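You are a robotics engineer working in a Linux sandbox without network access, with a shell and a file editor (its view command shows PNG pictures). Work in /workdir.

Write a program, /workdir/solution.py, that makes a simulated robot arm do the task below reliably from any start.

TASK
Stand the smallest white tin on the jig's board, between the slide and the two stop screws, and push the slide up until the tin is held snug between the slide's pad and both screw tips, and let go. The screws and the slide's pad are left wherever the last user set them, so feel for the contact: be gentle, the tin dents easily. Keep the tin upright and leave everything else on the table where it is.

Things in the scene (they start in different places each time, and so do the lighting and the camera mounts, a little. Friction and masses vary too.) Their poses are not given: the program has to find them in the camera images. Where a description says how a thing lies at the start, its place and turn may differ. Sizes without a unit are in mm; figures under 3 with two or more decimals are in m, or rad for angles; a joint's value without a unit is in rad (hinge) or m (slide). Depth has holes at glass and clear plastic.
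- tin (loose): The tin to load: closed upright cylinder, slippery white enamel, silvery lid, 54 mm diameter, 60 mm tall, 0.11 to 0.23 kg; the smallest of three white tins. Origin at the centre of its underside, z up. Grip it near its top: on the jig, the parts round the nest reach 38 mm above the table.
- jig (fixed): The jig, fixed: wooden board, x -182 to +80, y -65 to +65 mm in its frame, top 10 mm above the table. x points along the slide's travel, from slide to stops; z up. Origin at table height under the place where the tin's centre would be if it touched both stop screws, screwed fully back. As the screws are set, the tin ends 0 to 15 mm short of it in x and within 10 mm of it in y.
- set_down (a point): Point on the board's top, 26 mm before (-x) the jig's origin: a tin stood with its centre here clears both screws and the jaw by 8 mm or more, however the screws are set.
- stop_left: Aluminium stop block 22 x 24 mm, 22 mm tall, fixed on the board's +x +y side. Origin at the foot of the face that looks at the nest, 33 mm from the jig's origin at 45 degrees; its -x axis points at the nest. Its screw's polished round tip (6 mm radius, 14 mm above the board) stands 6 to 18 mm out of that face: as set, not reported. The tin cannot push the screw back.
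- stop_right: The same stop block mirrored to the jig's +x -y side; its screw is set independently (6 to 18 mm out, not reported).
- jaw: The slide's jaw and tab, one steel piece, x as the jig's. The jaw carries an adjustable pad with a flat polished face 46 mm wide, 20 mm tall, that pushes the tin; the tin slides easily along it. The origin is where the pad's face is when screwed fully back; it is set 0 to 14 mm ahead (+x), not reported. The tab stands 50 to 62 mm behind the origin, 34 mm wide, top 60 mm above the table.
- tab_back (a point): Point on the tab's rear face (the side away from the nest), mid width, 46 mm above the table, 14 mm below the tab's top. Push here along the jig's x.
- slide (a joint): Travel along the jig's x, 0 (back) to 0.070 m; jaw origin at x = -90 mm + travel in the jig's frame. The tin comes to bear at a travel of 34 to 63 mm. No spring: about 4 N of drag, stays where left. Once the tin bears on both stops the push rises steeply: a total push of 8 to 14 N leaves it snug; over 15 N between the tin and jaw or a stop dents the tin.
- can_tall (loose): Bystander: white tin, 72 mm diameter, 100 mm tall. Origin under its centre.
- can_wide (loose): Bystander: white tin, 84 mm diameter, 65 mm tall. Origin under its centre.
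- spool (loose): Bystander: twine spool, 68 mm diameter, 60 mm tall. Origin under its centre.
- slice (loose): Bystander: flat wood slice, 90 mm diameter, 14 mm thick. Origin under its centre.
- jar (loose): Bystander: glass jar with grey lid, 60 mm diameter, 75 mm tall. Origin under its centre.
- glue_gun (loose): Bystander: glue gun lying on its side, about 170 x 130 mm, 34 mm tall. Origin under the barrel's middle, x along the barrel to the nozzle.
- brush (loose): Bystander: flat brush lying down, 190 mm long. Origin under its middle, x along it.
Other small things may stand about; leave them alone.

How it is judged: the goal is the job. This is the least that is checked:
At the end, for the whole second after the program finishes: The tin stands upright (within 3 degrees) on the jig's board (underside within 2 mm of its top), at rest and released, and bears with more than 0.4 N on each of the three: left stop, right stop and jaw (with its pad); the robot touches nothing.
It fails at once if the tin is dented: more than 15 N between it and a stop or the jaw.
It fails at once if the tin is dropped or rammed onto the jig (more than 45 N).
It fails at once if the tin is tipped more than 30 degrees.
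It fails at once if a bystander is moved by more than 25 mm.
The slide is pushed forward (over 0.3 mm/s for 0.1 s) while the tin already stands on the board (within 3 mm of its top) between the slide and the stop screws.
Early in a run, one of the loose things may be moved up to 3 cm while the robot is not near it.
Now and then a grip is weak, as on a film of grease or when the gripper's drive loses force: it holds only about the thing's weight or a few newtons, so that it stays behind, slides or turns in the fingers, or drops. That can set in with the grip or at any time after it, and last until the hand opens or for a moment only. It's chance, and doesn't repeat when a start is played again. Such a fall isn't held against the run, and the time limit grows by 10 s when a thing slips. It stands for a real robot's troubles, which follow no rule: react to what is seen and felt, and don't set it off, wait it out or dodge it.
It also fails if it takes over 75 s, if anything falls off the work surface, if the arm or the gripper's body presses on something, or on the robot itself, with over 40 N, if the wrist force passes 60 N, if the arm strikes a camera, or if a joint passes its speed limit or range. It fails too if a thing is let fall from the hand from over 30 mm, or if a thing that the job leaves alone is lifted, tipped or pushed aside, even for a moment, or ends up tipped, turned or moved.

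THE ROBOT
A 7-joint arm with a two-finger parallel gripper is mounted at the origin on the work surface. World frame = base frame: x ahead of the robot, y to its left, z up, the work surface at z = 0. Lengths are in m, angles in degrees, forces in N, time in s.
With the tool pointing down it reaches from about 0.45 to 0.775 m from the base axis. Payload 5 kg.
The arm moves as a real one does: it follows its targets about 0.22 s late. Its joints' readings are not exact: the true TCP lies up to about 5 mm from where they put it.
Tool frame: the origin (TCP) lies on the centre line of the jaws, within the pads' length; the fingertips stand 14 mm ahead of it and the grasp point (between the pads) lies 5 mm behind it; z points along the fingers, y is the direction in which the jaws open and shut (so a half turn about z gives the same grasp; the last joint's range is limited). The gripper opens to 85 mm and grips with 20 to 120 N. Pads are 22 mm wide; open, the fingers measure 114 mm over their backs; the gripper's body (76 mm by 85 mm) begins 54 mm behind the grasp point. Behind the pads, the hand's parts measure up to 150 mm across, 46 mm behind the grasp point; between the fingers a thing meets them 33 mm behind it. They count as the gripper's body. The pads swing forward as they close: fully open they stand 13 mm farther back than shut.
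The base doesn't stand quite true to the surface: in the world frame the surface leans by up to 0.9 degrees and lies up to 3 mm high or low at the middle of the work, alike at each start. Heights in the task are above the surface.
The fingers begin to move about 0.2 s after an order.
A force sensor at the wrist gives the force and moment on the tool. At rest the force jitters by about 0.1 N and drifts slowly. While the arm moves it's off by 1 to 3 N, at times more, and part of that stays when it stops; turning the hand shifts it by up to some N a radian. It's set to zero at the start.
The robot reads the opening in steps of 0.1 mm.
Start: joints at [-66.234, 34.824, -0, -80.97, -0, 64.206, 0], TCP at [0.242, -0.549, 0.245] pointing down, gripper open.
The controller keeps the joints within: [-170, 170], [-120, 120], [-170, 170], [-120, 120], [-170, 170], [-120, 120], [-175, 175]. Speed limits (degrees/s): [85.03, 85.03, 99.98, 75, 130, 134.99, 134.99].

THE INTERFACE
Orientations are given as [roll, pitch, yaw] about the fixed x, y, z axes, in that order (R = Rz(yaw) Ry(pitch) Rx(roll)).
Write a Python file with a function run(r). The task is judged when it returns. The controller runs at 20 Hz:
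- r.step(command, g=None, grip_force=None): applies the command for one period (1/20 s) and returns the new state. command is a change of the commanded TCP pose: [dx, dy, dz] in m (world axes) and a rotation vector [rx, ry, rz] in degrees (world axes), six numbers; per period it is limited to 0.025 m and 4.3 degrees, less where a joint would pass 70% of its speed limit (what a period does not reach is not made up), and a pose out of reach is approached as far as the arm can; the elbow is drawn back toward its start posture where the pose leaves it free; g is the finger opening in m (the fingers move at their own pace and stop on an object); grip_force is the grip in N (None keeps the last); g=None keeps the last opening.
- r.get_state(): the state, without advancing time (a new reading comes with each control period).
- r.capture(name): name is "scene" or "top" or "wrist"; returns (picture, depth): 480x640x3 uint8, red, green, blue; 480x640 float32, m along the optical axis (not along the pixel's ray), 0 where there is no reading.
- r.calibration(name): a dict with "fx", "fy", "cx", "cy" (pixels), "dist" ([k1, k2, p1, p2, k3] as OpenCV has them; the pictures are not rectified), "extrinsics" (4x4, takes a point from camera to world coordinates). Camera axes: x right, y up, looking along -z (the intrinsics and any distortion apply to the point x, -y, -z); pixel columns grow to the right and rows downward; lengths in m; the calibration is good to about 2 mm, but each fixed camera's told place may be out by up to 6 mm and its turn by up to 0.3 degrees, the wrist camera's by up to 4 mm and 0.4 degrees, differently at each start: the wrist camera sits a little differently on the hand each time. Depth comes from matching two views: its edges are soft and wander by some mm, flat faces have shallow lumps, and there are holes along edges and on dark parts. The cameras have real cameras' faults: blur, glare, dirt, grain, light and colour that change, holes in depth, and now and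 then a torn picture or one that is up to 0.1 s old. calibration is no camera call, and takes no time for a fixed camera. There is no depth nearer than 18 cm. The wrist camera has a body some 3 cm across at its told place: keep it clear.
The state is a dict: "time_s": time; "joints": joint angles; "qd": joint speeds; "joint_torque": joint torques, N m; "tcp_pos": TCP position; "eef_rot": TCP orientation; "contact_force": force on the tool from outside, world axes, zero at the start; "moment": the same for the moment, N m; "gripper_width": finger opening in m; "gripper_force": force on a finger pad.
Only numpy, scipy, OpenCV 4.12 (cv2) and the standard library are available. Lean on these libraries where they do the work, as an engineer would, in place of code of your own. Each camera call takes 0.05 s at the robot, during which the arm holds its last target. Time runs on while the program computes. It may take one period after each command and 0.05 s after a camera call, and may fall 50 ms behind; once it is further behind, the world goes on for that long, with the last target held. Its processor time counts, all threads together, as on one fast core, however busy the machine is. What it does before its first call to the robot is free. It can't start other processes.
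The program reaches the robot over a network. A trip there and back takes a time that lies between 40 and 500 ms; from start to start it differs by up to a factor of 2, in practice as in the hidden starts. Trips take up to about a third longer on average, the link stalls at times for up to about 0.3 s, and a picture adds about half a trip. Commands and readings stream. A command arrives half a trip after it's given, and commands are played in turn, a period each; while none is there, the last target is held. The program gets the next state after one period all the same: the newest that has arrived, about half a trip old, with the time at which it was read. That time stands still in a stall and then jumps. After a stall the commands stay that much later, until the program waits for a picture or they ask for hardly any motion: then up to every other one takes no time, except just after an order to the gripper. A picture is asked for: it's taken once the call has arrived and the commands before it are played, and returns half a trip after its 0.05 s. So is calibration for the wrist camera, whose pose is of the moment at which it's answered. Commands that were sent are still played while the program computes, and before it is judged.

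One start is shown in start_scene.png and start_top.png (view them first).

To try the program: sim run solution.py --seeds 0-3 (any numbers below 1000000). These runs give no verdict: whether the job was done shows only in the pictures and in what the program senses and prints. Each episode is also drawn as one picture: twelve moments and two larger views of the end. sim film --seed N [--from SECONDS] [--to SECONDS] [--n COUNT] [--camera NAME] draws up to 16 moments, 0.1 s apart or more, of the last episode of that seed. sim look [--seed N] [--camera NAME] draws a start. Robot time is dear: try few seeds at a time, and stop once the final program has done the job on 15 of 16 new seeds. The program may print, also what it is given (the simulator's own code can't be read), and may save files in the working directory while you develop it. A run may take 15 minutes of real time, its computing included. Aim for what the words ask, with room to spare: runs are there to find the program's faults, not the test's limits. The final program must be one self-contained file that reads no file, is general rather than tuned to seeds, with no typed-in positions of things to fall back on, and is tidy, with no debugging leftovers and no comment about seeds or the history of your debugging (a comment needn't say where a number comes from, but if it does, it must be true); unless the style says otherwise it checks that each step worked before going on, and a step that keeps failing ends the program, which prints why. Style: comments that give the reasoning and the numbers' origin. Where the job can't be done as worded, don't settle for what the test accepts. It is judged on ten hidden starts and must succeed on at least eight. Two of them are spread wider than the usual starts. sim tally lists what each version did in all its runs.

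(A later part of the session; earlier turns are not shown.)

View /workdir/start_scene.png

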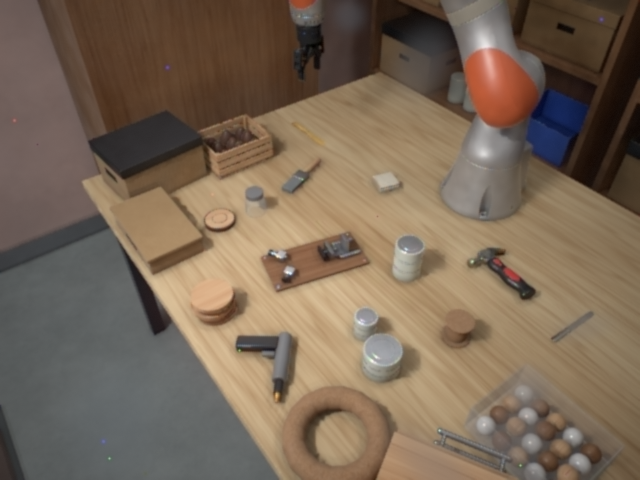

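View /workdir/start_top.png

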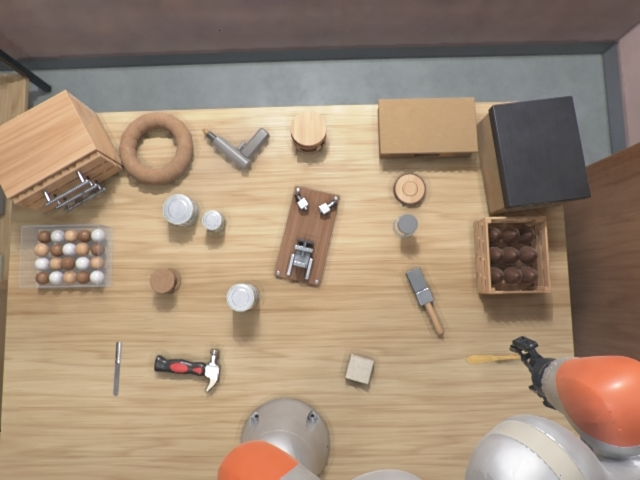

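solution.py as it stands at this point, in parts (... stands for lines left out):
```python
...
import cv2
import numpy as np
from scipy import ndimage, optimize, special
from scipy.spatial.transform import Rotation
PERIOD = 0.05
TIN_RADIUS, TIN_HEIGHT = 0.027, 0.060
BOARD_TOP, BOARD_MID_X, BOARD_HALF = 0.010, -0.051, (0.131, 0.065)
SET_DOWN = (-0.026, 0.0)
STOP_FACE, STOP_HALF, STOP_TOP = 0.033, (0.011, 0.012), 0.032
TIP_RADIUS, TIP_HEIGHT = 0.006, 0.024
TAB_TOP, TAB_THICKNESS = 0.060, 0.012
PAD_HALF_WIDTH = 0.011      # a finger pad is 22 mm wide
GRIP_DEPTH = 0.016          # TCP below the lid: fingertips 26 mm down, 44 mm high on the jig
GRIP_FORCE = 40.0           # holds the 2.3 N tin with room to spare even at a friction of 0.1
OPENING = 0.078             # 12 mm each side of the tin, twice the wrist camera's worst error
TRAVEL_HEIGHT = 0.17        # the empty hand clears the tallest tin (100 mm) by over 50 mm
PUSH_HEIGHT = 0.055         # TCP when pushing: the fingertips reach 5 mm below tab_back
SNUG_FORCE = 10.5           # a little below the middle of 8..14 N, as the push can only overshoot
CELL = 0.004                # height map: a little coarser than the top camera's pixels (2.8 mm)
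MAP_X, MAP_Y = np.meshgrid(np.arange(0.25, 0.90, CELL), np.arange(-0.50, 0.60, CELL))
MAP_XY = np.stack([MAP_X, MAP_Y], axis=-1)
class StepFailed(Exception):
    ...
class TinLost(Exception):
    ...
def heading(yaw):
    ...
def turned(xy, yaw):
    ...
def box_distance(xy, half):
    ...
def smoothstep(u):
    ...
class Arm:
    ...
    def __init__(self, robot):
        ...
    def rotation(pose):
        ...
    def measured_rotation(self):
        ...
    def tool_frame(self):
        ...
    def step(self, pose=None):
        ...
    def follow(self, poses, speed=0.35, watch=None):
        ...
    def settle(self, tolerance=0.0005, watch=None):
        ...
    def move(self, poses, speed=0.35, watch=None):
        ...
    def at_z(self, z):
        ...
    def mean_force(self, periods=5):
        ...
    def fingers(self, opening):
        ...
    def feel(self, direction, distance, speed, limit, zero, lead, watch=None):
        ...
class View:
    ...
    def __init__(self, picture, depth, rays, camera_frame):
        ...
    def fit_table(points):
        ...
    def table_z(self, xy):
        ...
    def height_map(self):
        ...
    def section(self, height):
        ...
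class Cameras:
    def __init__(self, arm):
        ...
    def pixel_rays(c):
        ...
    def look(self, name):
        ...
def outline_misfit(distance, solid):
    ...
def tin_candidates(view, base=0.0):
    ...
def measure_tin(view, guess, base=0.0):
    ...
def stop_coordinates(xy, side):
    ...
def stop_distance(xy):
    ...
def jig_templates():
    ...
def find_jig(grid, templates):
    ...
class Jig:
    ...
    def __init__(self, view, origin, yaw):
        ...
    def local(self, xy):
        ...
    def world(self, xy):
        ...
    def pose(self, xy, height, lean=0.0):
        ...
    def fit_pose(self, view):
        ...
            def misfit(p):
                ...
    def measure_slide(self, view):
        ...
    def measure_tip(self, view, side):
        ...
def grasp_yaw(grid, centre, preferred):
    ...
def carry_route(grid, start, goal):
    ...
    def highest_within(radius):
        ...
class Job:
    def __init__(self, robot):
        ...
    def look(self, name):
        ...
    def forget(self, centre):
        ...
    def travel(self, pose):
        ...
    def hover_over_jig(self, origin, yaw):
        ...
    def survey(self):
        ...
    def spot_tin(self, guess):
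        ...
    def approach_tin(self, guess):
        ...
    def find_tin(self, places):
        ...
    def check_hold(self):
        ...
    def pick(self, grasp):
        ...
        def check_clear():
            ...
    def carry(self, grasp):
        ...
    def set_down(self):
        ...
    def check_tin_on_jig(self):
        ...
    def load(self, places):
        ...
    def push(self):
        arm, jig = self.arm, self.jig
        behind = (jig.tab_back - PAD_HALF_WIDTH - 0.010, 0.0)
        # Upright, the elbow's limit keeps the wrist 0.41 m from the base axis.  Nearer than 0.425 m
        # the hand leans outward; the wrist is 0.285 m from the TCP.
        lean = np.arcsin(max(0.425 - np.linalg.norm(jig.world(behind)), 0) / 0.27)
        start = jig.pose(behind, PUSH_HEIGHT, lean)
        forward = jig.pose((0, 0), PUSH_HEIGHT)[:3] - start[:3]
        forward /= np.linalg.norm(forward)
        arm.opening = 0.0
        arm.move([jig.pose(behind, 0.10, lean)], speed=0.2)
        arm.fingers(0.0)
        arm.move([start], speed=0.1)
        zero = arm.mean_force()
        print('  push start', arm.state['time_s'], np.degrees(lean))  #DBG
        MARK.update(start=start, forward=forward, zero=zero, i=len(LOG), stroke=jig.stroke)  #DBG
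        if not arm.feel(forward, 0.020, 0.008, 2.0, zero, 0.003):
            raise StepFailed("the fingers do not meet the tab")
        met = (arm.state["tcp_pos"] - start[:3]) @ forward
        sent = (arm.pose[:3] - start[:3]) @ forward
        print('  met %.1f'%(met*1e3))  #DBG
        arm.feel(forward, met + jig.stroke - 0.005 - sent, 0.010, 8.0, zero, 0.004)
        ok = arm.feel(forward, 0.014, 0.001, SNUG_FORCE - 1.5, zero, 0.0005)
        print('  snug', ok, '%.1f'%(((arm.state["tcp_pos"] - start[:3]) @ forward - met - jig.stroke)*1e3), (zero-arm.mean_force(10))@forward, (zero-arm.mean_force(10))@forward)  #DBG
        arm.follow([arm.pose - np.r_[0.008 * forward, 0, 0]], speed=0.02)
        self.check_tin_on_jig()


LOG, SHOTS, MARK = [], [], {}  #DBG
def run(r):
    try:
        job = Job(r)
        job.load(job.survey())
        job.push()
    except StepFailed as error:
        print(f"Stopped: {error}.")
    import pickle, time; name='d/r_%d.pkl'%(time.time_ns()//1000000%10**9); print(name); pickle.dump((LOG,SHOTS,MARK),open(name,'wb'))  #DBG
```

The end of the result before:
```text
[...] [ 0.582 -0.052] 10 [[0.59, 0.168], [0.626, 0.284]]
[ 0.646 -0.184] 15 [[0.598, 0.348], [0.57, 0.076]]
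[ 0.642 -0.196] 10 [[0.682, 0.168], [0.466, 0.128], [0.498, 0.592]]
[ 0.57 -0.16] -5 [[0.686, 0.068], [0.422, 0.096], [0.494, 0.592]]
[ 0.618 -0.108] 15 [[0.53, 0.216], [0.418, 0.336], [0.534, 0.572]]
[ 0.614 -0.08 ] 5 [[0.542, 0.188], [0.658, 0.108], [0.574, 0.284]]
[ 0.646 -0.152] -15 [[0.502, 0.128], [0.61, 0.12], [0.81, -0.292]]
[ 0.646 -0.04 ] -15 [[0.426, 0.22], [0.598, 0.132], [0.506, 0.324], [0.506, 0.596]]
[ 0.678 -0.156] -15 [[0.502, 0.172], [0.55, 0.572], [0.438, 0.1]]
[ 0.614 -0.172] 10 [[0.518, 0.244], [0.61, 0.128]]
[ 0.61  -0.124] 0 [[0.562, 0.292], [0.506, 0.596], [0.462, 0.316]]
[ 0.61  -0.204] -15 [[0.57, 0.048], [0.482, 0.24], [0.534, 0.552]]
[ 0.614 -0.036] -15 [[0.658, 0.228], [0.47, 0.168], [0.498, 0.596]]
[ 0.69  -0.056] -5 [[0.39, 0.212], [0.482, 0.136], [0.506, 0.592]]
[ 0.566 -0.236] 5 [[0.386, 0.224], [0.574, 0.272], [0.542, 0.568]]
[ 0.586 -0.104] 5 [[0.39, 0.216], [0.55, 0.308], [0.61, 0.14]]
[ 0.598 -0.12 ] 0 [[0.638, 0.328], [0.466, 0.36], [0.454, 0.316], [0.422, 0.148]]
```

```bash
cd /workdir; sim run solution.py --seeds 2,3
cat > f.py <<'E'
import pickle,sys,glob,numpy as np,cv2,os
fs=sorted(glob.glob('d/r_*.pkl'),key=os.path.getmtime)[-int(sys.argv[1]):]
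rows=[]
for f in fs:
    L,S,M=pickle.load(open(f,'rb'))
    if not M: continue
    L=L[M['i']:];fw=M['forward']
    t=np.array([s['time_s'] for p,s in L]);x=np.array([(s['tcp_pos']-M['start'][:3])@fw for p,s in L])*1e3;c=np.array([(p[:3]-M['start'][:3])@fw for p,s in L])*1e3
    F=np.array([M['zero']-s['contact_force'] for p,s in L]);Fx=F@fw
    im=np.full((260,1500,3),255,'u1')
    for k in range(0,17,2):cv2.line(im,(0,240-k*14),(1500,240-k*14),(220,)*3);cv2.putText(im,str(k),(0,240-k*14),0,.4,(0,0,0))
    e=np.argmax(c)+45
    for X,Y,col in((x*9,Fx,(255,0,0)),(x*9,F[:,2],(0,160,0)),(750+(t-t[0])*40,Fx,(0,0,255)),(750+(t-t[0])*40,x/5,(0,0,0))):
        cv2.polylines(im,[np.c_[X+20,240-Y*14][:e].astype('i4')],False,col)
    cv2.putText(im,f+' max %.1f'%Fx[:e].max(),(40,15),0,.5,(0,0,0));rows.append(im)
    if len(sys.argv)>2:
        for i in range(np.argmax(c)-36,e-10,2):print('%.2f c%.2f x%.2f F%.1f'%(t[i],c[i],x[i],Fx[i]))
cv2.imwrite('a.png',np.vstack(rows))
E
python3 f.py 2 v
```

View /workdir/a.png

```text
seed 2: stopped at 75.00 s: out of time (75.0 s, 0.62 s of it while the program computed)
  peaks (forces smoothed over 0.04 s; joint_speed as a share of its limit): {'wrist_N': 26.37, 'joint_speed': 0.41}
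  printed:
      misfit 0.050 n 3932
      out 18.0
      out 10.1
      jig [620.2 -72.1] 12.89 tab -148.7 pad -81.9 stroke 45.1 seat [-9.7 -7.2]
      misfit 0.058 n 3958
      out 17.8
      out 10.1
      jig [620.1 -72.3] 12.86 tab -148.8 pad -81.8 stroke 45.1 seat [-9.7 -6.9]
      tin [554.9  83.3  27.2] level 1.0 slope 0.009
      yaw 3 -> 13 gap 20.0 shift [8.9 7.3]
      route [[0.555, 0.083], [0.575, -0.047], [0.595, -0.078]] [91. 86. 64. 42. 36. 36. 36. 43. 49. 54. 55. 55.] 0.05453228356799228
      weight 1.41 0.052998 42.085676193237305 11.85
      landed True -0.1 19.5583
      tin [594.5 -78.   27. ] level 1.0 slope 0.003
      on jig [-26.2   0.1] 21.775
      push start 24.8917 0.0
      met 13.0
seed 3: stopped at 75.00 s: out of time (75.0 s, 0.37 s of it while the program computed)
  peaks (forces smoothed over 0.04 s; joint_speed as a share of its limit): {'wrist_N': 18.45, 'joint_speed': 0.69}
  printed:
      misfit 0.059 n 4032
      out 15.4
      out 9.9
      jig [ 572.2 -148.5] 2.69 tab -145.3 pad -71.7 stroke 36.4 seat [-8.4 -4.8]
      misfit 0.070 n 4027
      out 15.1
      out 9.5
      jig [ 572.1 -148.6] 2.65 tab -145.0 pad -71.9 stroke 36.9 seat [-8.  -4.8]
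    RESYNC [ 0.426       0.284       0.17       -1.34930793  0.        ] [ 4.26930169e-01  2.78706014e-01  1.70180063e-01 -1.33286288e+00
      1.34034057e-05]
      tin [448.1 277.1  26.8] level 0.7 slope 0.004
      yaw -77 -> -67 gap 20.0 shift [22.1 -6.9]
      route [[0.448, 0.277], [0.547, 0.239], [0.546, -0.15]] [63. 52. 35. 34. 34. 32. 44. 34. 37. 31. 30. 45.] 0.054300304502248764
      weight 1.99 0.052877 42.14853644371033 13.3917
      landed True 0.2 22.4833
      tin [ 545.3 -148.7   26.8] level 0.6 slope 0.005
      on jig [-26.9   1.1] 24.4667
      push start 27.3667 0.0
      met 8.7
seed 2 drawn, picture: /workdir/pics/film_35_2.png
seed 3 drawn, picture: /workdir/pics/film_35_3.png
2 run
Traceback (most recent call last):
  File "/workdir/f.py", line 18, in <module>
    cv2.imwrite('a.png',np.vstack(rows))
                        ~~~~~~~~~^^^^^^
ValueError: need at least one array to concatenate
```

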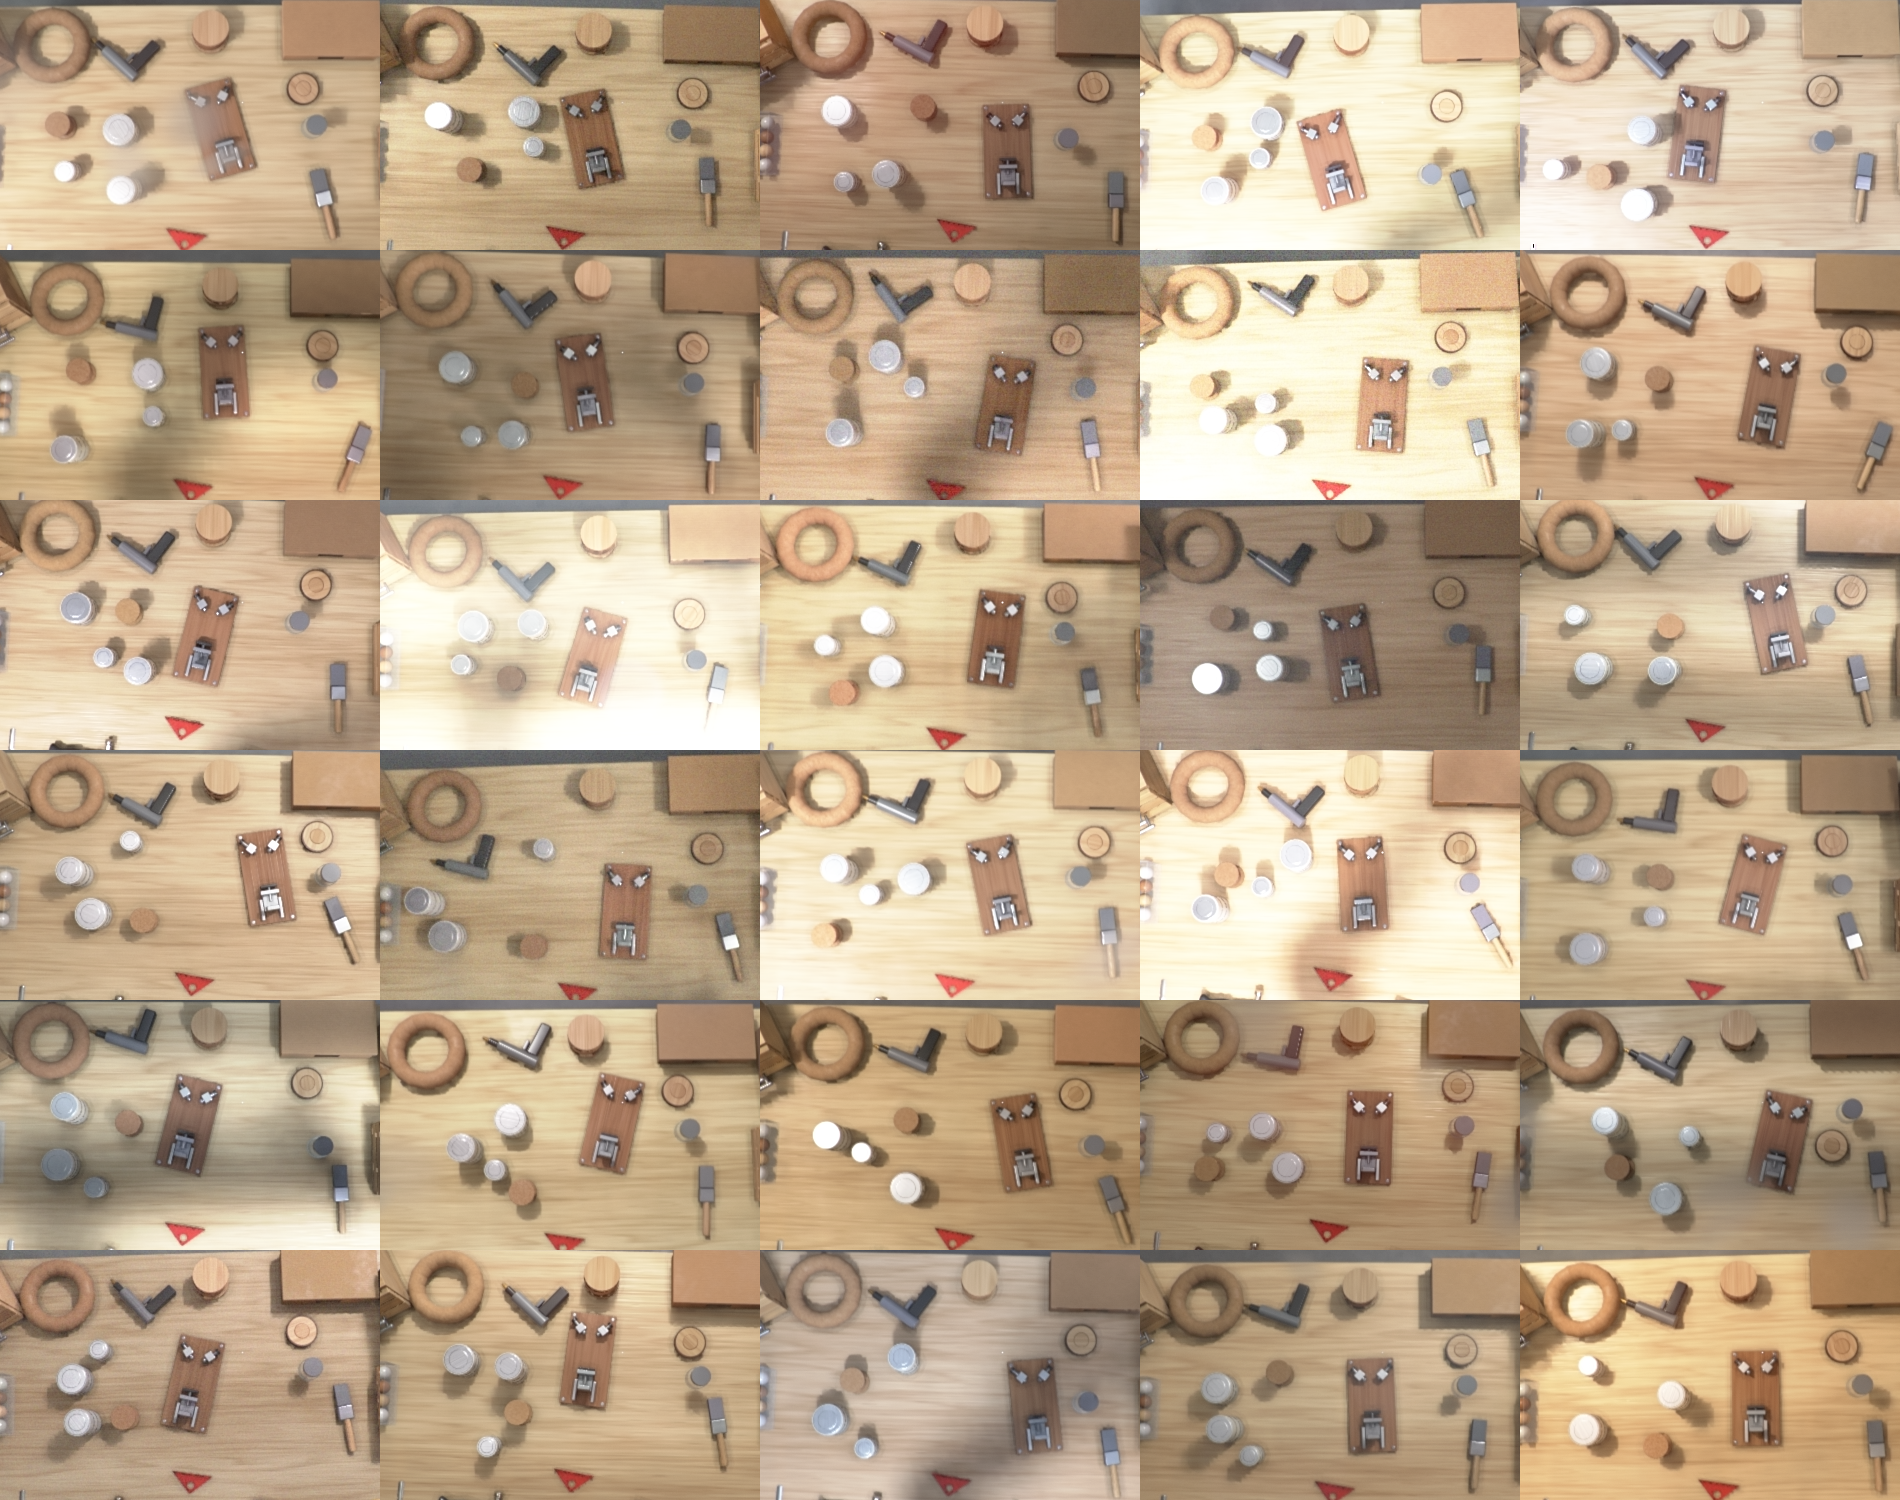

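```bash
cd /workdir; python3 - <<'E'
s=open('solution.py').read()
s=s.replace("SNUG_FORCE - 1.5, zero, 0.0005)","SNUG_FORCE - 1.5, zero, 0.004)")
s=s.replace("    import pickle, time; name=","    finally:  #DBG\n        import pickle, time; name=")
open('solution.py','w').write(s)
E
sim run solution.py --seeds 2,1; python3 f.py 2 v
cat > g.py <<'E'
import pickle,sys,glob,numpy as np,os
L,S,M=pickle.load(open(sys.argv[1] if sys.argv[1][0]=='d' else sorted(glob.glob('d/r_*.pkl'),key=os.path.getmtime)[-int(sys.argv[1])],'rb'))
a,b=map(float,sys.argv[2:4]);k=int(sys.argv[4]) if len(sys.argv)>4 else 1
for p,s in [x for x in L if a<=x[1]['time_s']<=b][::k]:print('%.2f'%s['time_s'],np.round(p[:3]*1e3,1),np.round(s['tcp_pos']*1e3,1),np.round(s['contact_force'],1),'%.1f %.0f'%(s['gripper_width']*1e3,s['gripper_force']))
E
python3 g.py 1 17 21.5 2
```

View /workdir/a.png

```text
seed 2: ran (57.0 s, 0.81 s of it while the program computed)
  peaks (forces smoothed over 0.04 s; joint_speed as a share of its limit): {'wrist_N': 26.44, 'joint_speed': 0.41}
  printed:
      misfit 0.059 n 3946
      out 18.3
      out 10.0
      jig [620.1 -72.2] 12.89 tab -148.6 pad -81.5 stroke 44.8 seat [-9.7 -7.2]
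      misfit 0.052 n 3959
      out 18.2
      out 10.0
      jig [620.1 -72.3] 12.84 tab -148.7 pad -82.3 stroke 45.6 seat [-9.7 -7.2]
      tin [554.9  83.3  27.1] level 1.0 slope 0.007
      yaw 3 -> 13 gap 20.0 shift [8.9 7.3]
      route [[0.555, 0.083], [0.575, -0.047], [0.595, -0.078]] [91. 87. 65. 43. 36. 36. 37. 43. 49. 54. 55. 55.] 0.05469110608100891
      weight 1.40 0.052998 42.0874285697937 11.9417
      landed True -0.1 19.8917
      tin [594.3 -78.2  27.1] level 1.0 slope 0.002
      on jig [-26.5  -0.2] 22.2333
      push start 25.4583 0.0
      met 12.8
      snug True 1.7 11.062709541320219 11.958537252121877
      tin [612.5 -81.4  26.9] level 1.0 slope 0.008
      on jig [-9.5 -7.4] 55.525
    d/r_215113971.pkl
seed 1: ran (53.88 s, 0.76 s of it while the program computed)
  peaks (forces smoothed over 0.04 s; joint_speed as a share of its limit): {'wrist_N': 27.05, 'joint_speed': 0.65}
  printed:
      misfit 0.054 n 3931
      out 12.5
      out 8.1
      jig [567.1  -2. ] 15.35 tab -143.6 pad -72.2 stroke 39.6 seat [-5.6 -3.5]
      misfit 0.057 n 3953
      out 11.9
      out 8.1
      jig [567.1  -2.1] 15.37 tab -143.5 pad -71.8 stroke 39.5 seat [-5.3 -3. ]
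      tin [549.7 163.   26.7] level 0.7 slope 0.004
      yaw -45 -> -5 gap 16.5 shift [ 31.7 -17. ]
      tin [547.6 163.7  26.9] level 0.7 slope 0.003
      yaw -5 -> -5 gap 17.9 shift [-2.1  0.6]
      route [[0.548, 0.164], [0.52, 0.052], [0.542, -0.009]] [92. 91. 85. 66. 47. 36. 36. 38. 49. 60. 60. 60.] 0.0529147216237017
      weight 1.80 0.052635 46.89344108104706 13.1583
      landed True 3.7 19.4083
      tin [540.   -5.3  26.8] level 0.8 slope 0.005
      on jig [-27.    4.1] 21.4833
      push start 24.3833 2.979103138943046
      met 10.4
      snug True 2.4 10.3151460599498 10.8374189289301
      tin [563.8  -6.7  26.7] level 0.8 slope 0.003
      on jig [-4.4 -3.6] 52.4583
    d/r_215109788.pkl
seed 1 drawn, picture: /workdir/pics/film_37_1.png
seed 2 drawn, picture: /workdir/pics/film_37_2.png
2 run
49.83 c53.49 x52.52 F10.9
49.93 c53.49 x52.52 F10.7
50.03 c53.49 x52.52 F10.7
50.13 c53.49 x52.52 F11.0
50.23 c53.49 x52.52 F10.9
50.33 c53.49 x52.52 F10.8
50.43 c52.98 x52.52 F10.7
50.53 c51.68 x52.51 F10.5
50.63 c49.95 x52.43 F7.3
50.73 c48.13 x52.17 F0.8
50.83 c46.57 x51.20 F-0.4
50.93 c45.62 x49.62 F-0.6
51.03 c45.51 x48.06 F0.0
51.13 c45.63 x46.80 F-0.2
51.23 c45.84 x45.95 F-0.1
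51.33 c46.08 x45.67 F0.0
51.43 c67.43 x45.99 F-0.3
51.53 c83.96 x47.92 F0.7
51.63 c90.47 x57.52 F0.3
51.73 c90.47 x71.08 F-0.6
51.83 c90.47 x80.96 F-1.2
51.93 c90.47 x86.84 F-0.2
52.03 c90.47 x89.02 F-0.1
52.13 c90.47 x89.90 F-0.1
52.23 c90.47 x90.24 F-0.0
17.03 [594.7 -78.   68.2] [594.7 -78.   71.2] [ 0.2 -0.1 -2.1] 53.0 42
17.13 [594.7 -78.   66.7] [594.7 -78.   70.5] [-0.1  0.2 -1.7] 53.0 42
17.23 [594.7 -78.   65.2] [594.7 -78.   69.7] [-0.1  0.4 -1.6] 53.0 42
17.33 [594.7 -78.   64.3] [594.7 -78.   68.9] [-0.2  0.5 -1.4] 53.0 42
17.43 [594.7 -78.   63.3] [594.7 -78.   67.8] [-0.2  0.3 -1.6] 53.0 42
17.53 [594.7 -78.   62. ] [594.7 -78.   66.4] [ 0.1  0.3 -1.7] 53.0 42
17.63 [594.7 -78.   60.6] [594.7 -78.   65.2] [-0.  -0.  -1.4] 53.0 42
17.74 [594.7 -78.   59.6] [594.7 -78.   64. ] [ 0.  -0.1 -1.5] 53.0 42
17.84 [594.7 -78.   58.9] [594.7 -78.   62.9] [-0.1  0.4 -1.2] 53.0 42
17.93 [594.7 -78.   58.9] [594.7 -78.   61.7] [-0.2  0.1 -1.4] 53.0 42
18.04 [594.7 -78.   58.9] [594.7 -78.   60.4] [-0.2 -0.1 -1.3] 53.0 42
18.13 [594.7 -78.   58.9] [594.7 -78.   59.6] [ 0.   0.4 -1.3] 53.0 42
18.23 [594.7 -78.   58.9] [594.7 -78.   59.2] [ 0.2  0.3 -1.1] 53.0 42
18.34 [594.7 -78.   58.5] [594.7 -78.   59. ] [ 0.2  0.5 -1.3] 53.0 42
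18.43 [594.7 -78.   58.1] [594.7 -78.   58.9] [ 0.1  0.4 -1. ] 53.0 42
18.52 [594.7 -78.   57.7] [594.7 -78.   58.9] [-0.1  0.6 -1.2] 53.0 42
18.63 [594.7 -78.   57.3] [594.7 -78.   58.7] [ 0.1  0.5 -1.2] 53.0 42
18.73 [594.7 -78.   57. ] [594.7 -78.   58.4] [ 0.1  0.5 -1.2] 53.0 42
18.83 [594.7 -78.   56.7] [594.7 -78.   58. ] [ 0.2  0.4 -1.1] 53.0 42
18.93 [594.7 -78.   56.3] [594.7 -78.   57.6] [ 0.1  0.5 -1.1] 53.0 42
18.97 [594.7 -78.   56. ] [594.7 -78.   57.5] [ 0.1  0.8 -1.3] 53.0 42
18.97 [594.7 -78.   56. ] [594.7 -78.   57.5] [ 0.1  0.8 -1.3] 53.0 42
19.23 [594.7 -78.   55.8] [594.7 -78.   56.6] [ 0.   0.4 -1.4] 53.0 42
19.33 [594.7 -78.   55.4] [594.7 -78.   56.4] [-0.   0.5 -1.3] 53.0 42
19.44 [594.7 -78.   55. ] [594.7 -78.   56.1] [ 0.2  0.4 -1.5] 53.0 42
19.54 [594.7 -78.   54.6] [594.7 -78.   55.9] [ 0.   0.7 -1.4] 53.0 42
19.62 [594.7 -78.   54.3] [594.7 -78.   55.6] [-0.3  0.4 -1.6] 53.0 42
19.73 [594.7 -78.   53.9] [594.7 -78.   55.3] [-0.2  0.2 -1.3] 53.0 42
19.83 [594.7 -78.   53.6] [594.7 -78.   54.9] [-0.3  0.6  0.7] 53.0 42
19.94 [594.7 -78.   53.4] [594.8 -78.   54.8] [-2.5  1.  12. ] 53.0 43
20.04 [594.7 -78.   53.4] [595.  -78.   54.7] [-4.2  0.9 21.3] 53.0 44
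20.13 [594.7 -78.   53.4] [595.1 -78.   54.5] [-1.9  1.9 20. ] 53.0 44
20.23 [594.7 -78.   53.4] [595.2 -78.   54.4] [-2.2  1.6 19.5] 53.0 44
20.33 [594.7 -78.   53.4] [594.8 -78.   53.6] [-0.1  0.1 -0.1] 62.4 0
20.43 [594.7 -78.   53.4] [594.7 -78.   53.4] [-0.1  0.1 -0. ] 76.2 0
20.54 [594.7 -78.   55.6] [594.7 -78.   53.4] [ 0.1  0.2 -0.3] 78.0 0
20.64 [594.7 -78.   71.5] [594.7 -78.   53.4] [-0.1  0.1 -0.2] 78.0 0
20.73 [594.7 -78.   98. ] [594.7 -78.   53.4] [ 0.   0.3 -0.4] 78.0 0
20.84 [594.7 -78.  129.9] [594.6 -77.9  55.6] [-0.3 -0.  -1.8] 78.0 0
20.94 [579.  -81.6 154.8] [594.6 -77.9  65.1] [-0.3 -0.3 -2.1] 78.0 0
21.04 [560.  -85.9 172.8] [594.8 -78.   83.9] [-0.3  1.2 -0.7] 78.0 0
21.14 [548.6 -88.5 183.5] [594.2 -78.3 109.5] [ 1.4  0.1 -0.1] 78.0 0
21.24 [547.  -88.9 185. ] [586.2 -80.2 135.2] [0.6 1.8 0.4] 78.0 0
21.34 [547.  -88.9 185. ] [572.4 -83.5 156.7] [-0.4  0.3  1.6] 78.0 0
21.44 [547.  -88.9 185. ] [559.9 -86.4 171.8] [-1.5 -0.5  1.5] 78.0 0
Traceback (most recent call last):
  File "/workdir/f.py", line 17, in <module>
    for i in range(np.argmax(c)-36,e-10,2):print('%.2f c%.2f x%.2f F%.1f'%(t[i],c[i],x[i],Fx[i]))
                                                                           ~^^^
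IndexError: index 558 is out of bounds for axis 0 with size 558
```

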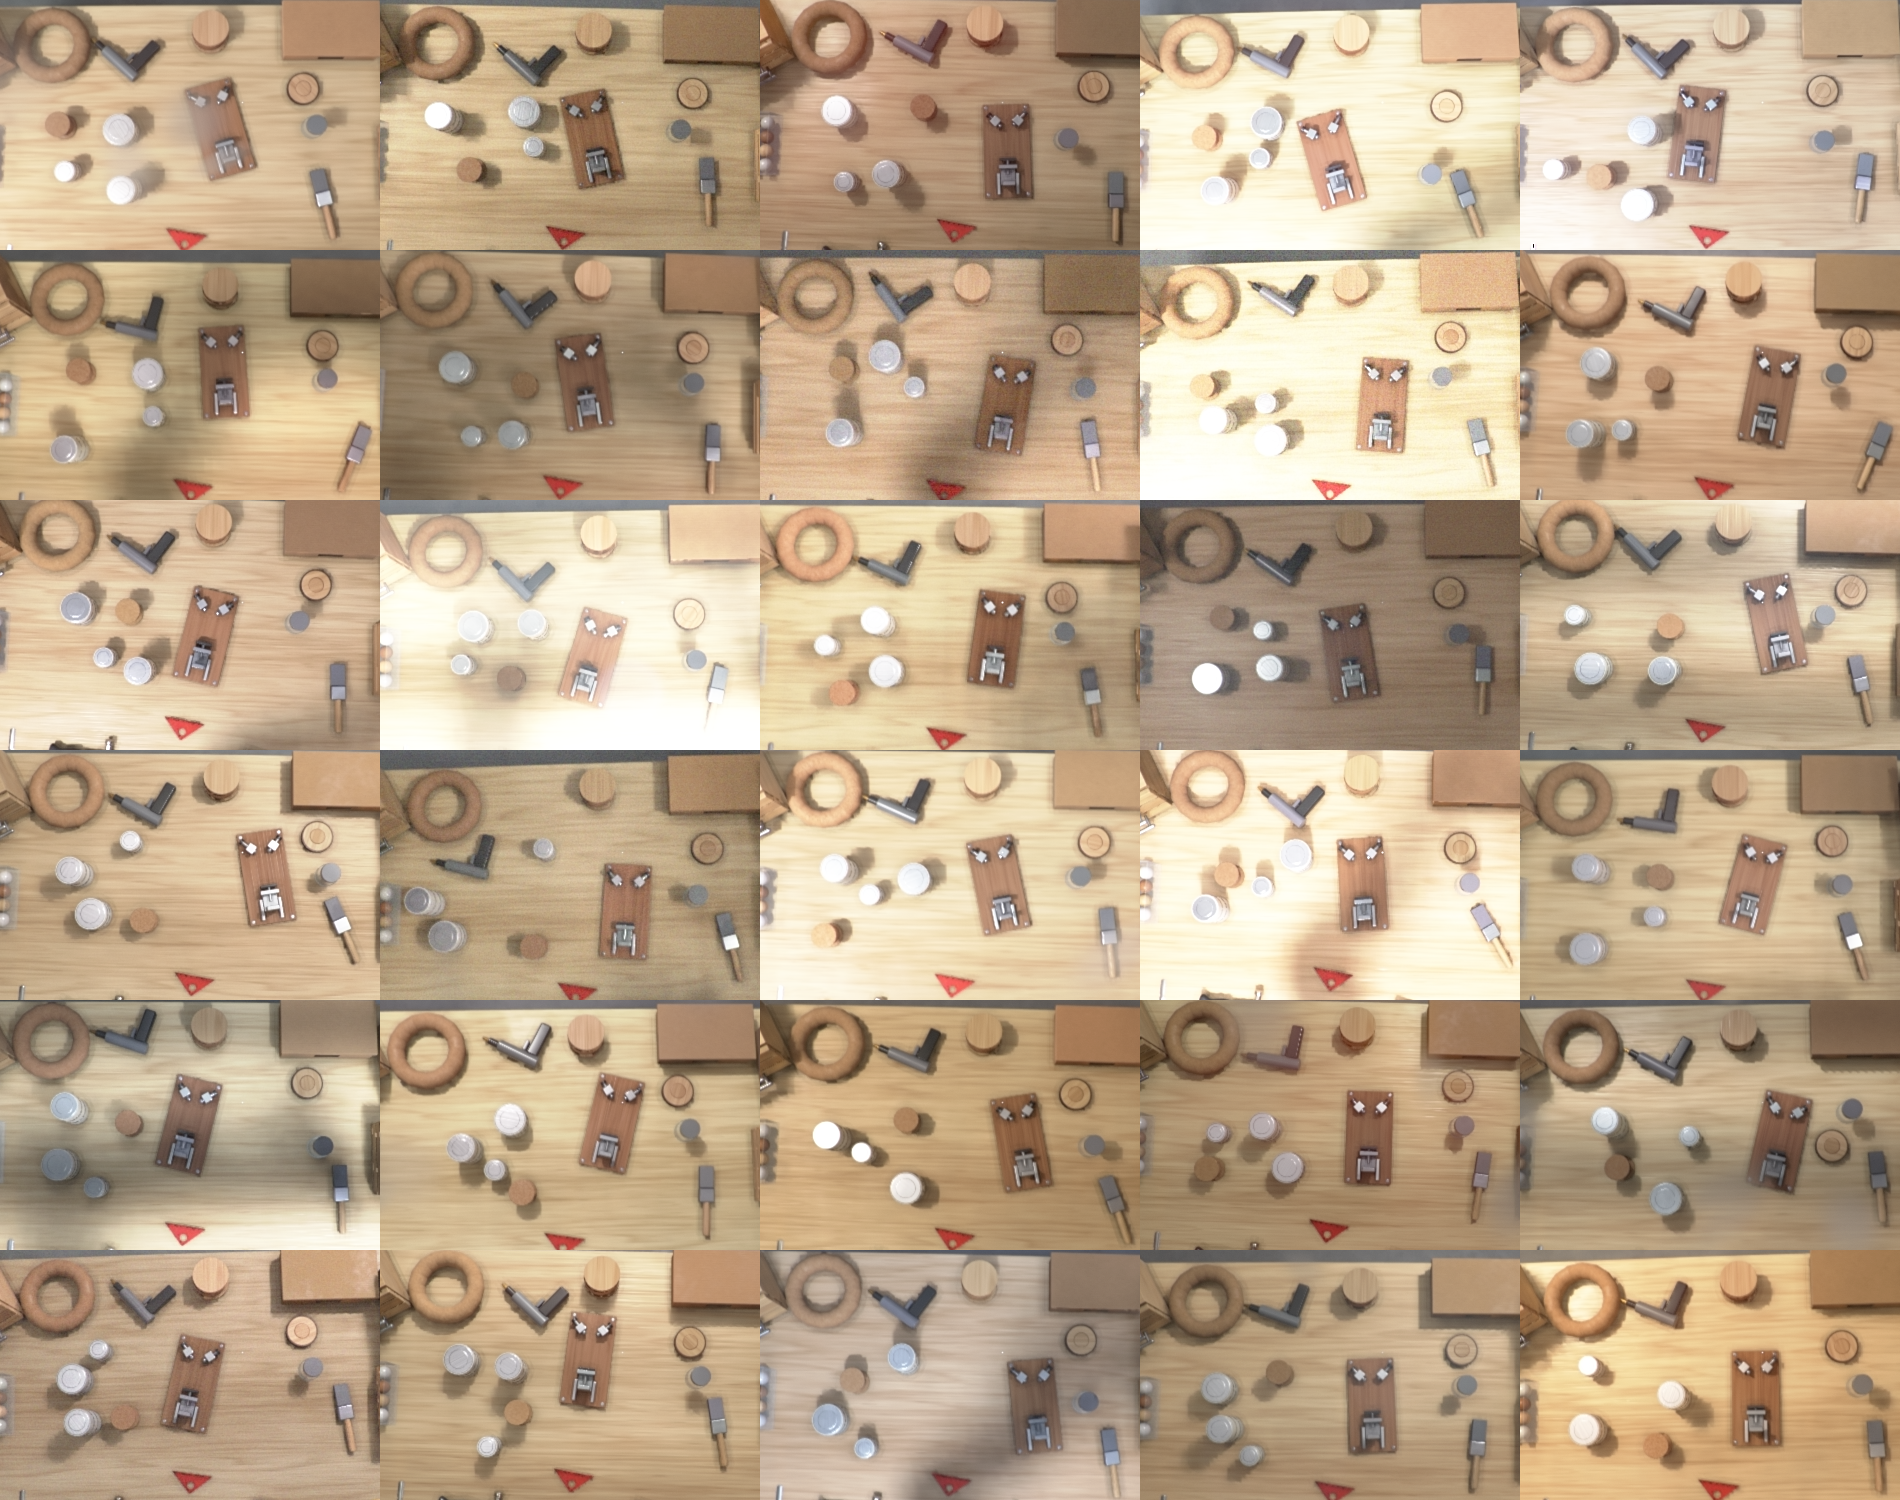

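```bash
cd /workdir; sed -i 's/e=np.argmax(c)+45/e=np.argmax(Fx)+40/; s/range(np.argmax(c)-36,e-10,2)/range(np.argmax(Fx)-40,min(e-20,len(t)),2)/' f.py; python3 f.py 2 v; python3 g.py 2 16 20.3 3
```

View /workdir/a.png

View /workdir/pics/film_37_1.png

```text
48.38 c52.54 x51.84 F4.4
48.48 c52.64 x51.93 F4.4
48.58 c52.74 x52.01 F4.7
48.68 c52.84 x52.07 F5.3
48.78 c52.94 x52.12 F5.8
48.88 c53.04 x52.17 F6.3
48.98 c53.14 x52.23 F6.8
49.08 c53.24 x52.28 F7.6
49.18 c53.34 x52.32 F8.2
49.28 c53.44 x52.37 F8.8
49.38 c53.49 x52.42 F9.2
49.48 c53.49 x52.46 F10.0
49.58 c53.49 x52.50 F10.5
49.68 c53.49 x52.51 F10.7
49.78 c53.49 x52.51 F10.7
49.88 c53.49 x52.52 F10.8
49.98 c53.49 x52.52 F10.9
50.08 c53.49 x52.52 F10.9
50.18 c53.49 x52.52 F11.0
50.28 c53.49 x52.52 F10.7
50.38 c53.35 x52.51 F11.0
50.48 c52.41 x52.52 F10.9
50.58 c50.85 x52.50 F9.5
50.68 c49.03 x52.33 F4.2
50.78 c47.29 x51.83 F-0.5
50.88 c46.00 x50.40 F-0.4
50.98 c45.49 x48.83 F-0.0
51.08 c45.56 x47.39 F-0.4
51.17 c45.73 x46.36 F0.0
51.28 c45.96 x45.74 F-0.2
51.35 c59.68 x58.86 F4.4
51.44 c59.78 x58.95 F4.4
51.56 c59.88 x59.06 F4.6
51.65 c59.98 x59.12 F5.1
51.76 c60.08 x59.17 F5.9
51.84 c60.18 x59.22 F6.4
51.96 c60.28 x59.27 F7.2
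52.05 c60.38 x59.32 F7.8
52.15 c60.48 x59.37 F8.4
52.25 c60.58 x59.41 F9.2
52.35 c60.58 x59.45 F10.0
52.45 c60.58 x59.50 F10.7
52.55 c60.58 x59.53 F11.4
52.65 c60.58 x59.55 F11.8
52.75 c60.58 x59.56 F11.8
52.85 c60.58 x59.56 F11.9
52.95 c60.58 x59.56 F11.9
53.05 c60.58 x59.57 F12.0
53.15 c60.58 x59.57 F11.9
53.26 c60.58 x59.56 F12.0
53.34 c60.07 x59.56 F12.1
53.44 c58.78 x59.56 F12.0
53.56 c57.04 x59.56 F11.0
53.65 c55.22 x59.47 F6.5
53.76 c53.66 x59.12 F-0.7
53.85 c52.72 x58.05 F-0.2
53.96 c52.60 x56.32 F0.2
54.05 c52.76 x54.91 F0.1
54.15 c53.03 x53.70 F0.5
54.26 c53.33 x52.92 F0.3
16.01 [542.   -9.   94.6] [542.   -9.   98.9] [ 0.1  0.9 -1.6] 52.6 47
16.16 [542.   -9.   92.6] [541.9  -8.9  96.9] [ 0.2  1.2 -1.8] 52.6 47
16.31 [542.   -9.   90.7] [541.9  -8.9  95.1] [ 0.3  1.4 -1.7] 52.6 47
16.46 [542.   -9.   88.8] [541.9  -8.9  93.2] [ 0.3  1.1 -1.8] 52.6 47
16.61 [542.   -9.   86.9] [541.9  -8.9  91.3] [ 0.3  1.2 -1.6] 52.6 47
16.76 [542.   -9.   85.1] [541.9  -8.9  89.4] [ 0.2  1.2 -1.6] 52.6 47
16.91 [542.   -9.   83.2] [541.9  -8.9  87.5] [ 0.4  1.1 -1.9] 52.6 47
17.06 [542.   -9.   81.2] [541.9  -8.9  85.6] [ 0.2  1.  -1.6] 52.6 47
17.20 [542.   -9.   79.4] [541.9  -9.   83.8] [ 0.3  1.4 -1.9] 52.6 47
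17.35 [542.   -9.   77.5] [541.9  -8.9  81.9] [ 0.4  1.2 -2.2] 52.6 47
17.51 [542.   -9.   75.6] [541.9  -8.9  80. ] [ 0.5  1.1 -2. ] 52.6 47
17.66 [542.   -9.   73.7] [541.9  -8.9  78.1] [ 0.1  1.3 -1.9] 52.6 47
17.81 [542.   -9.   71.9] [541.9  -8.9  76.2] [ 0.3  1.4 -1.5] 52.6 47
17.96 [542.   -9.   69.9] [541.9  -9.   74.3] [ 0.3  1.4 -2. ] 52.6 47
18.10 [542.   -9.   68.1] [541.9  -9.   72.6] [ 0.6  1.3 -1.6] 52.6 47
18.26 [542.   -9.   66.2] [541.9  -9.   70.5] [ 0.7  1.  -1.6] 52.6 47
18.41 [542.   -9.   64.3] [541.9  -9.   68.7] [ 0.5  0.9 -1.5] 52.6 47
18.56 [542.   -9.   62.4] [541.9  -9.   66.8] [ 0.1  0.9 -1.8] 52.6 47
18.70 [542.   -9.   61.8] [541.9  -8.9  65. ] [ 0.5  1.1 -1.6] 52.6 47
18.85 [542.   -9.   61.8] [541.9  -8.9  63.1] [ 0.7  1.2 -1.7] 52.6 47
19.01 [542.   -9.   61.8] [541.9  -9.   62.1] [ 0.4  0.8 -1.6] 52.6 47
19.16 [542.   -9.   61.2] [541.9  -9.   61.9] [ 0.4  0.8 -1.7] 52.6 47
19.31 [542.   -9.   60.6] [541.9  -9.   61.7] [ 0.7  0.7 -1.6] 52.6 47
19.46 [542.   -9.   60.2] [542.1  -9.   61.5] [-1.1  0.2 10.8] 52.6 48
19.61 [542.   -9.   60.2] [542.3  -9.   61.2] [-1.6 -1.  18.8] 52.6 49
19.75 [542.   -9.   60.2] [542.4  -9.1  61. ] [-3.9 -0.7 28.6] 52.6 50
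19.91 [542.   -9.   60.2] [542.   -9.   60.3] [ 0.4  0.7 -0.1] 73.7 0
20.06 [542.   -9.   69.6] [542.   -9.   60.2] [0.2 1.  0. ] 78.0 0
20.21 [542.   -9.  108.5] [542.   -9.   60.4] [ 0.3  0.9 -0.6] 78.0 0
```

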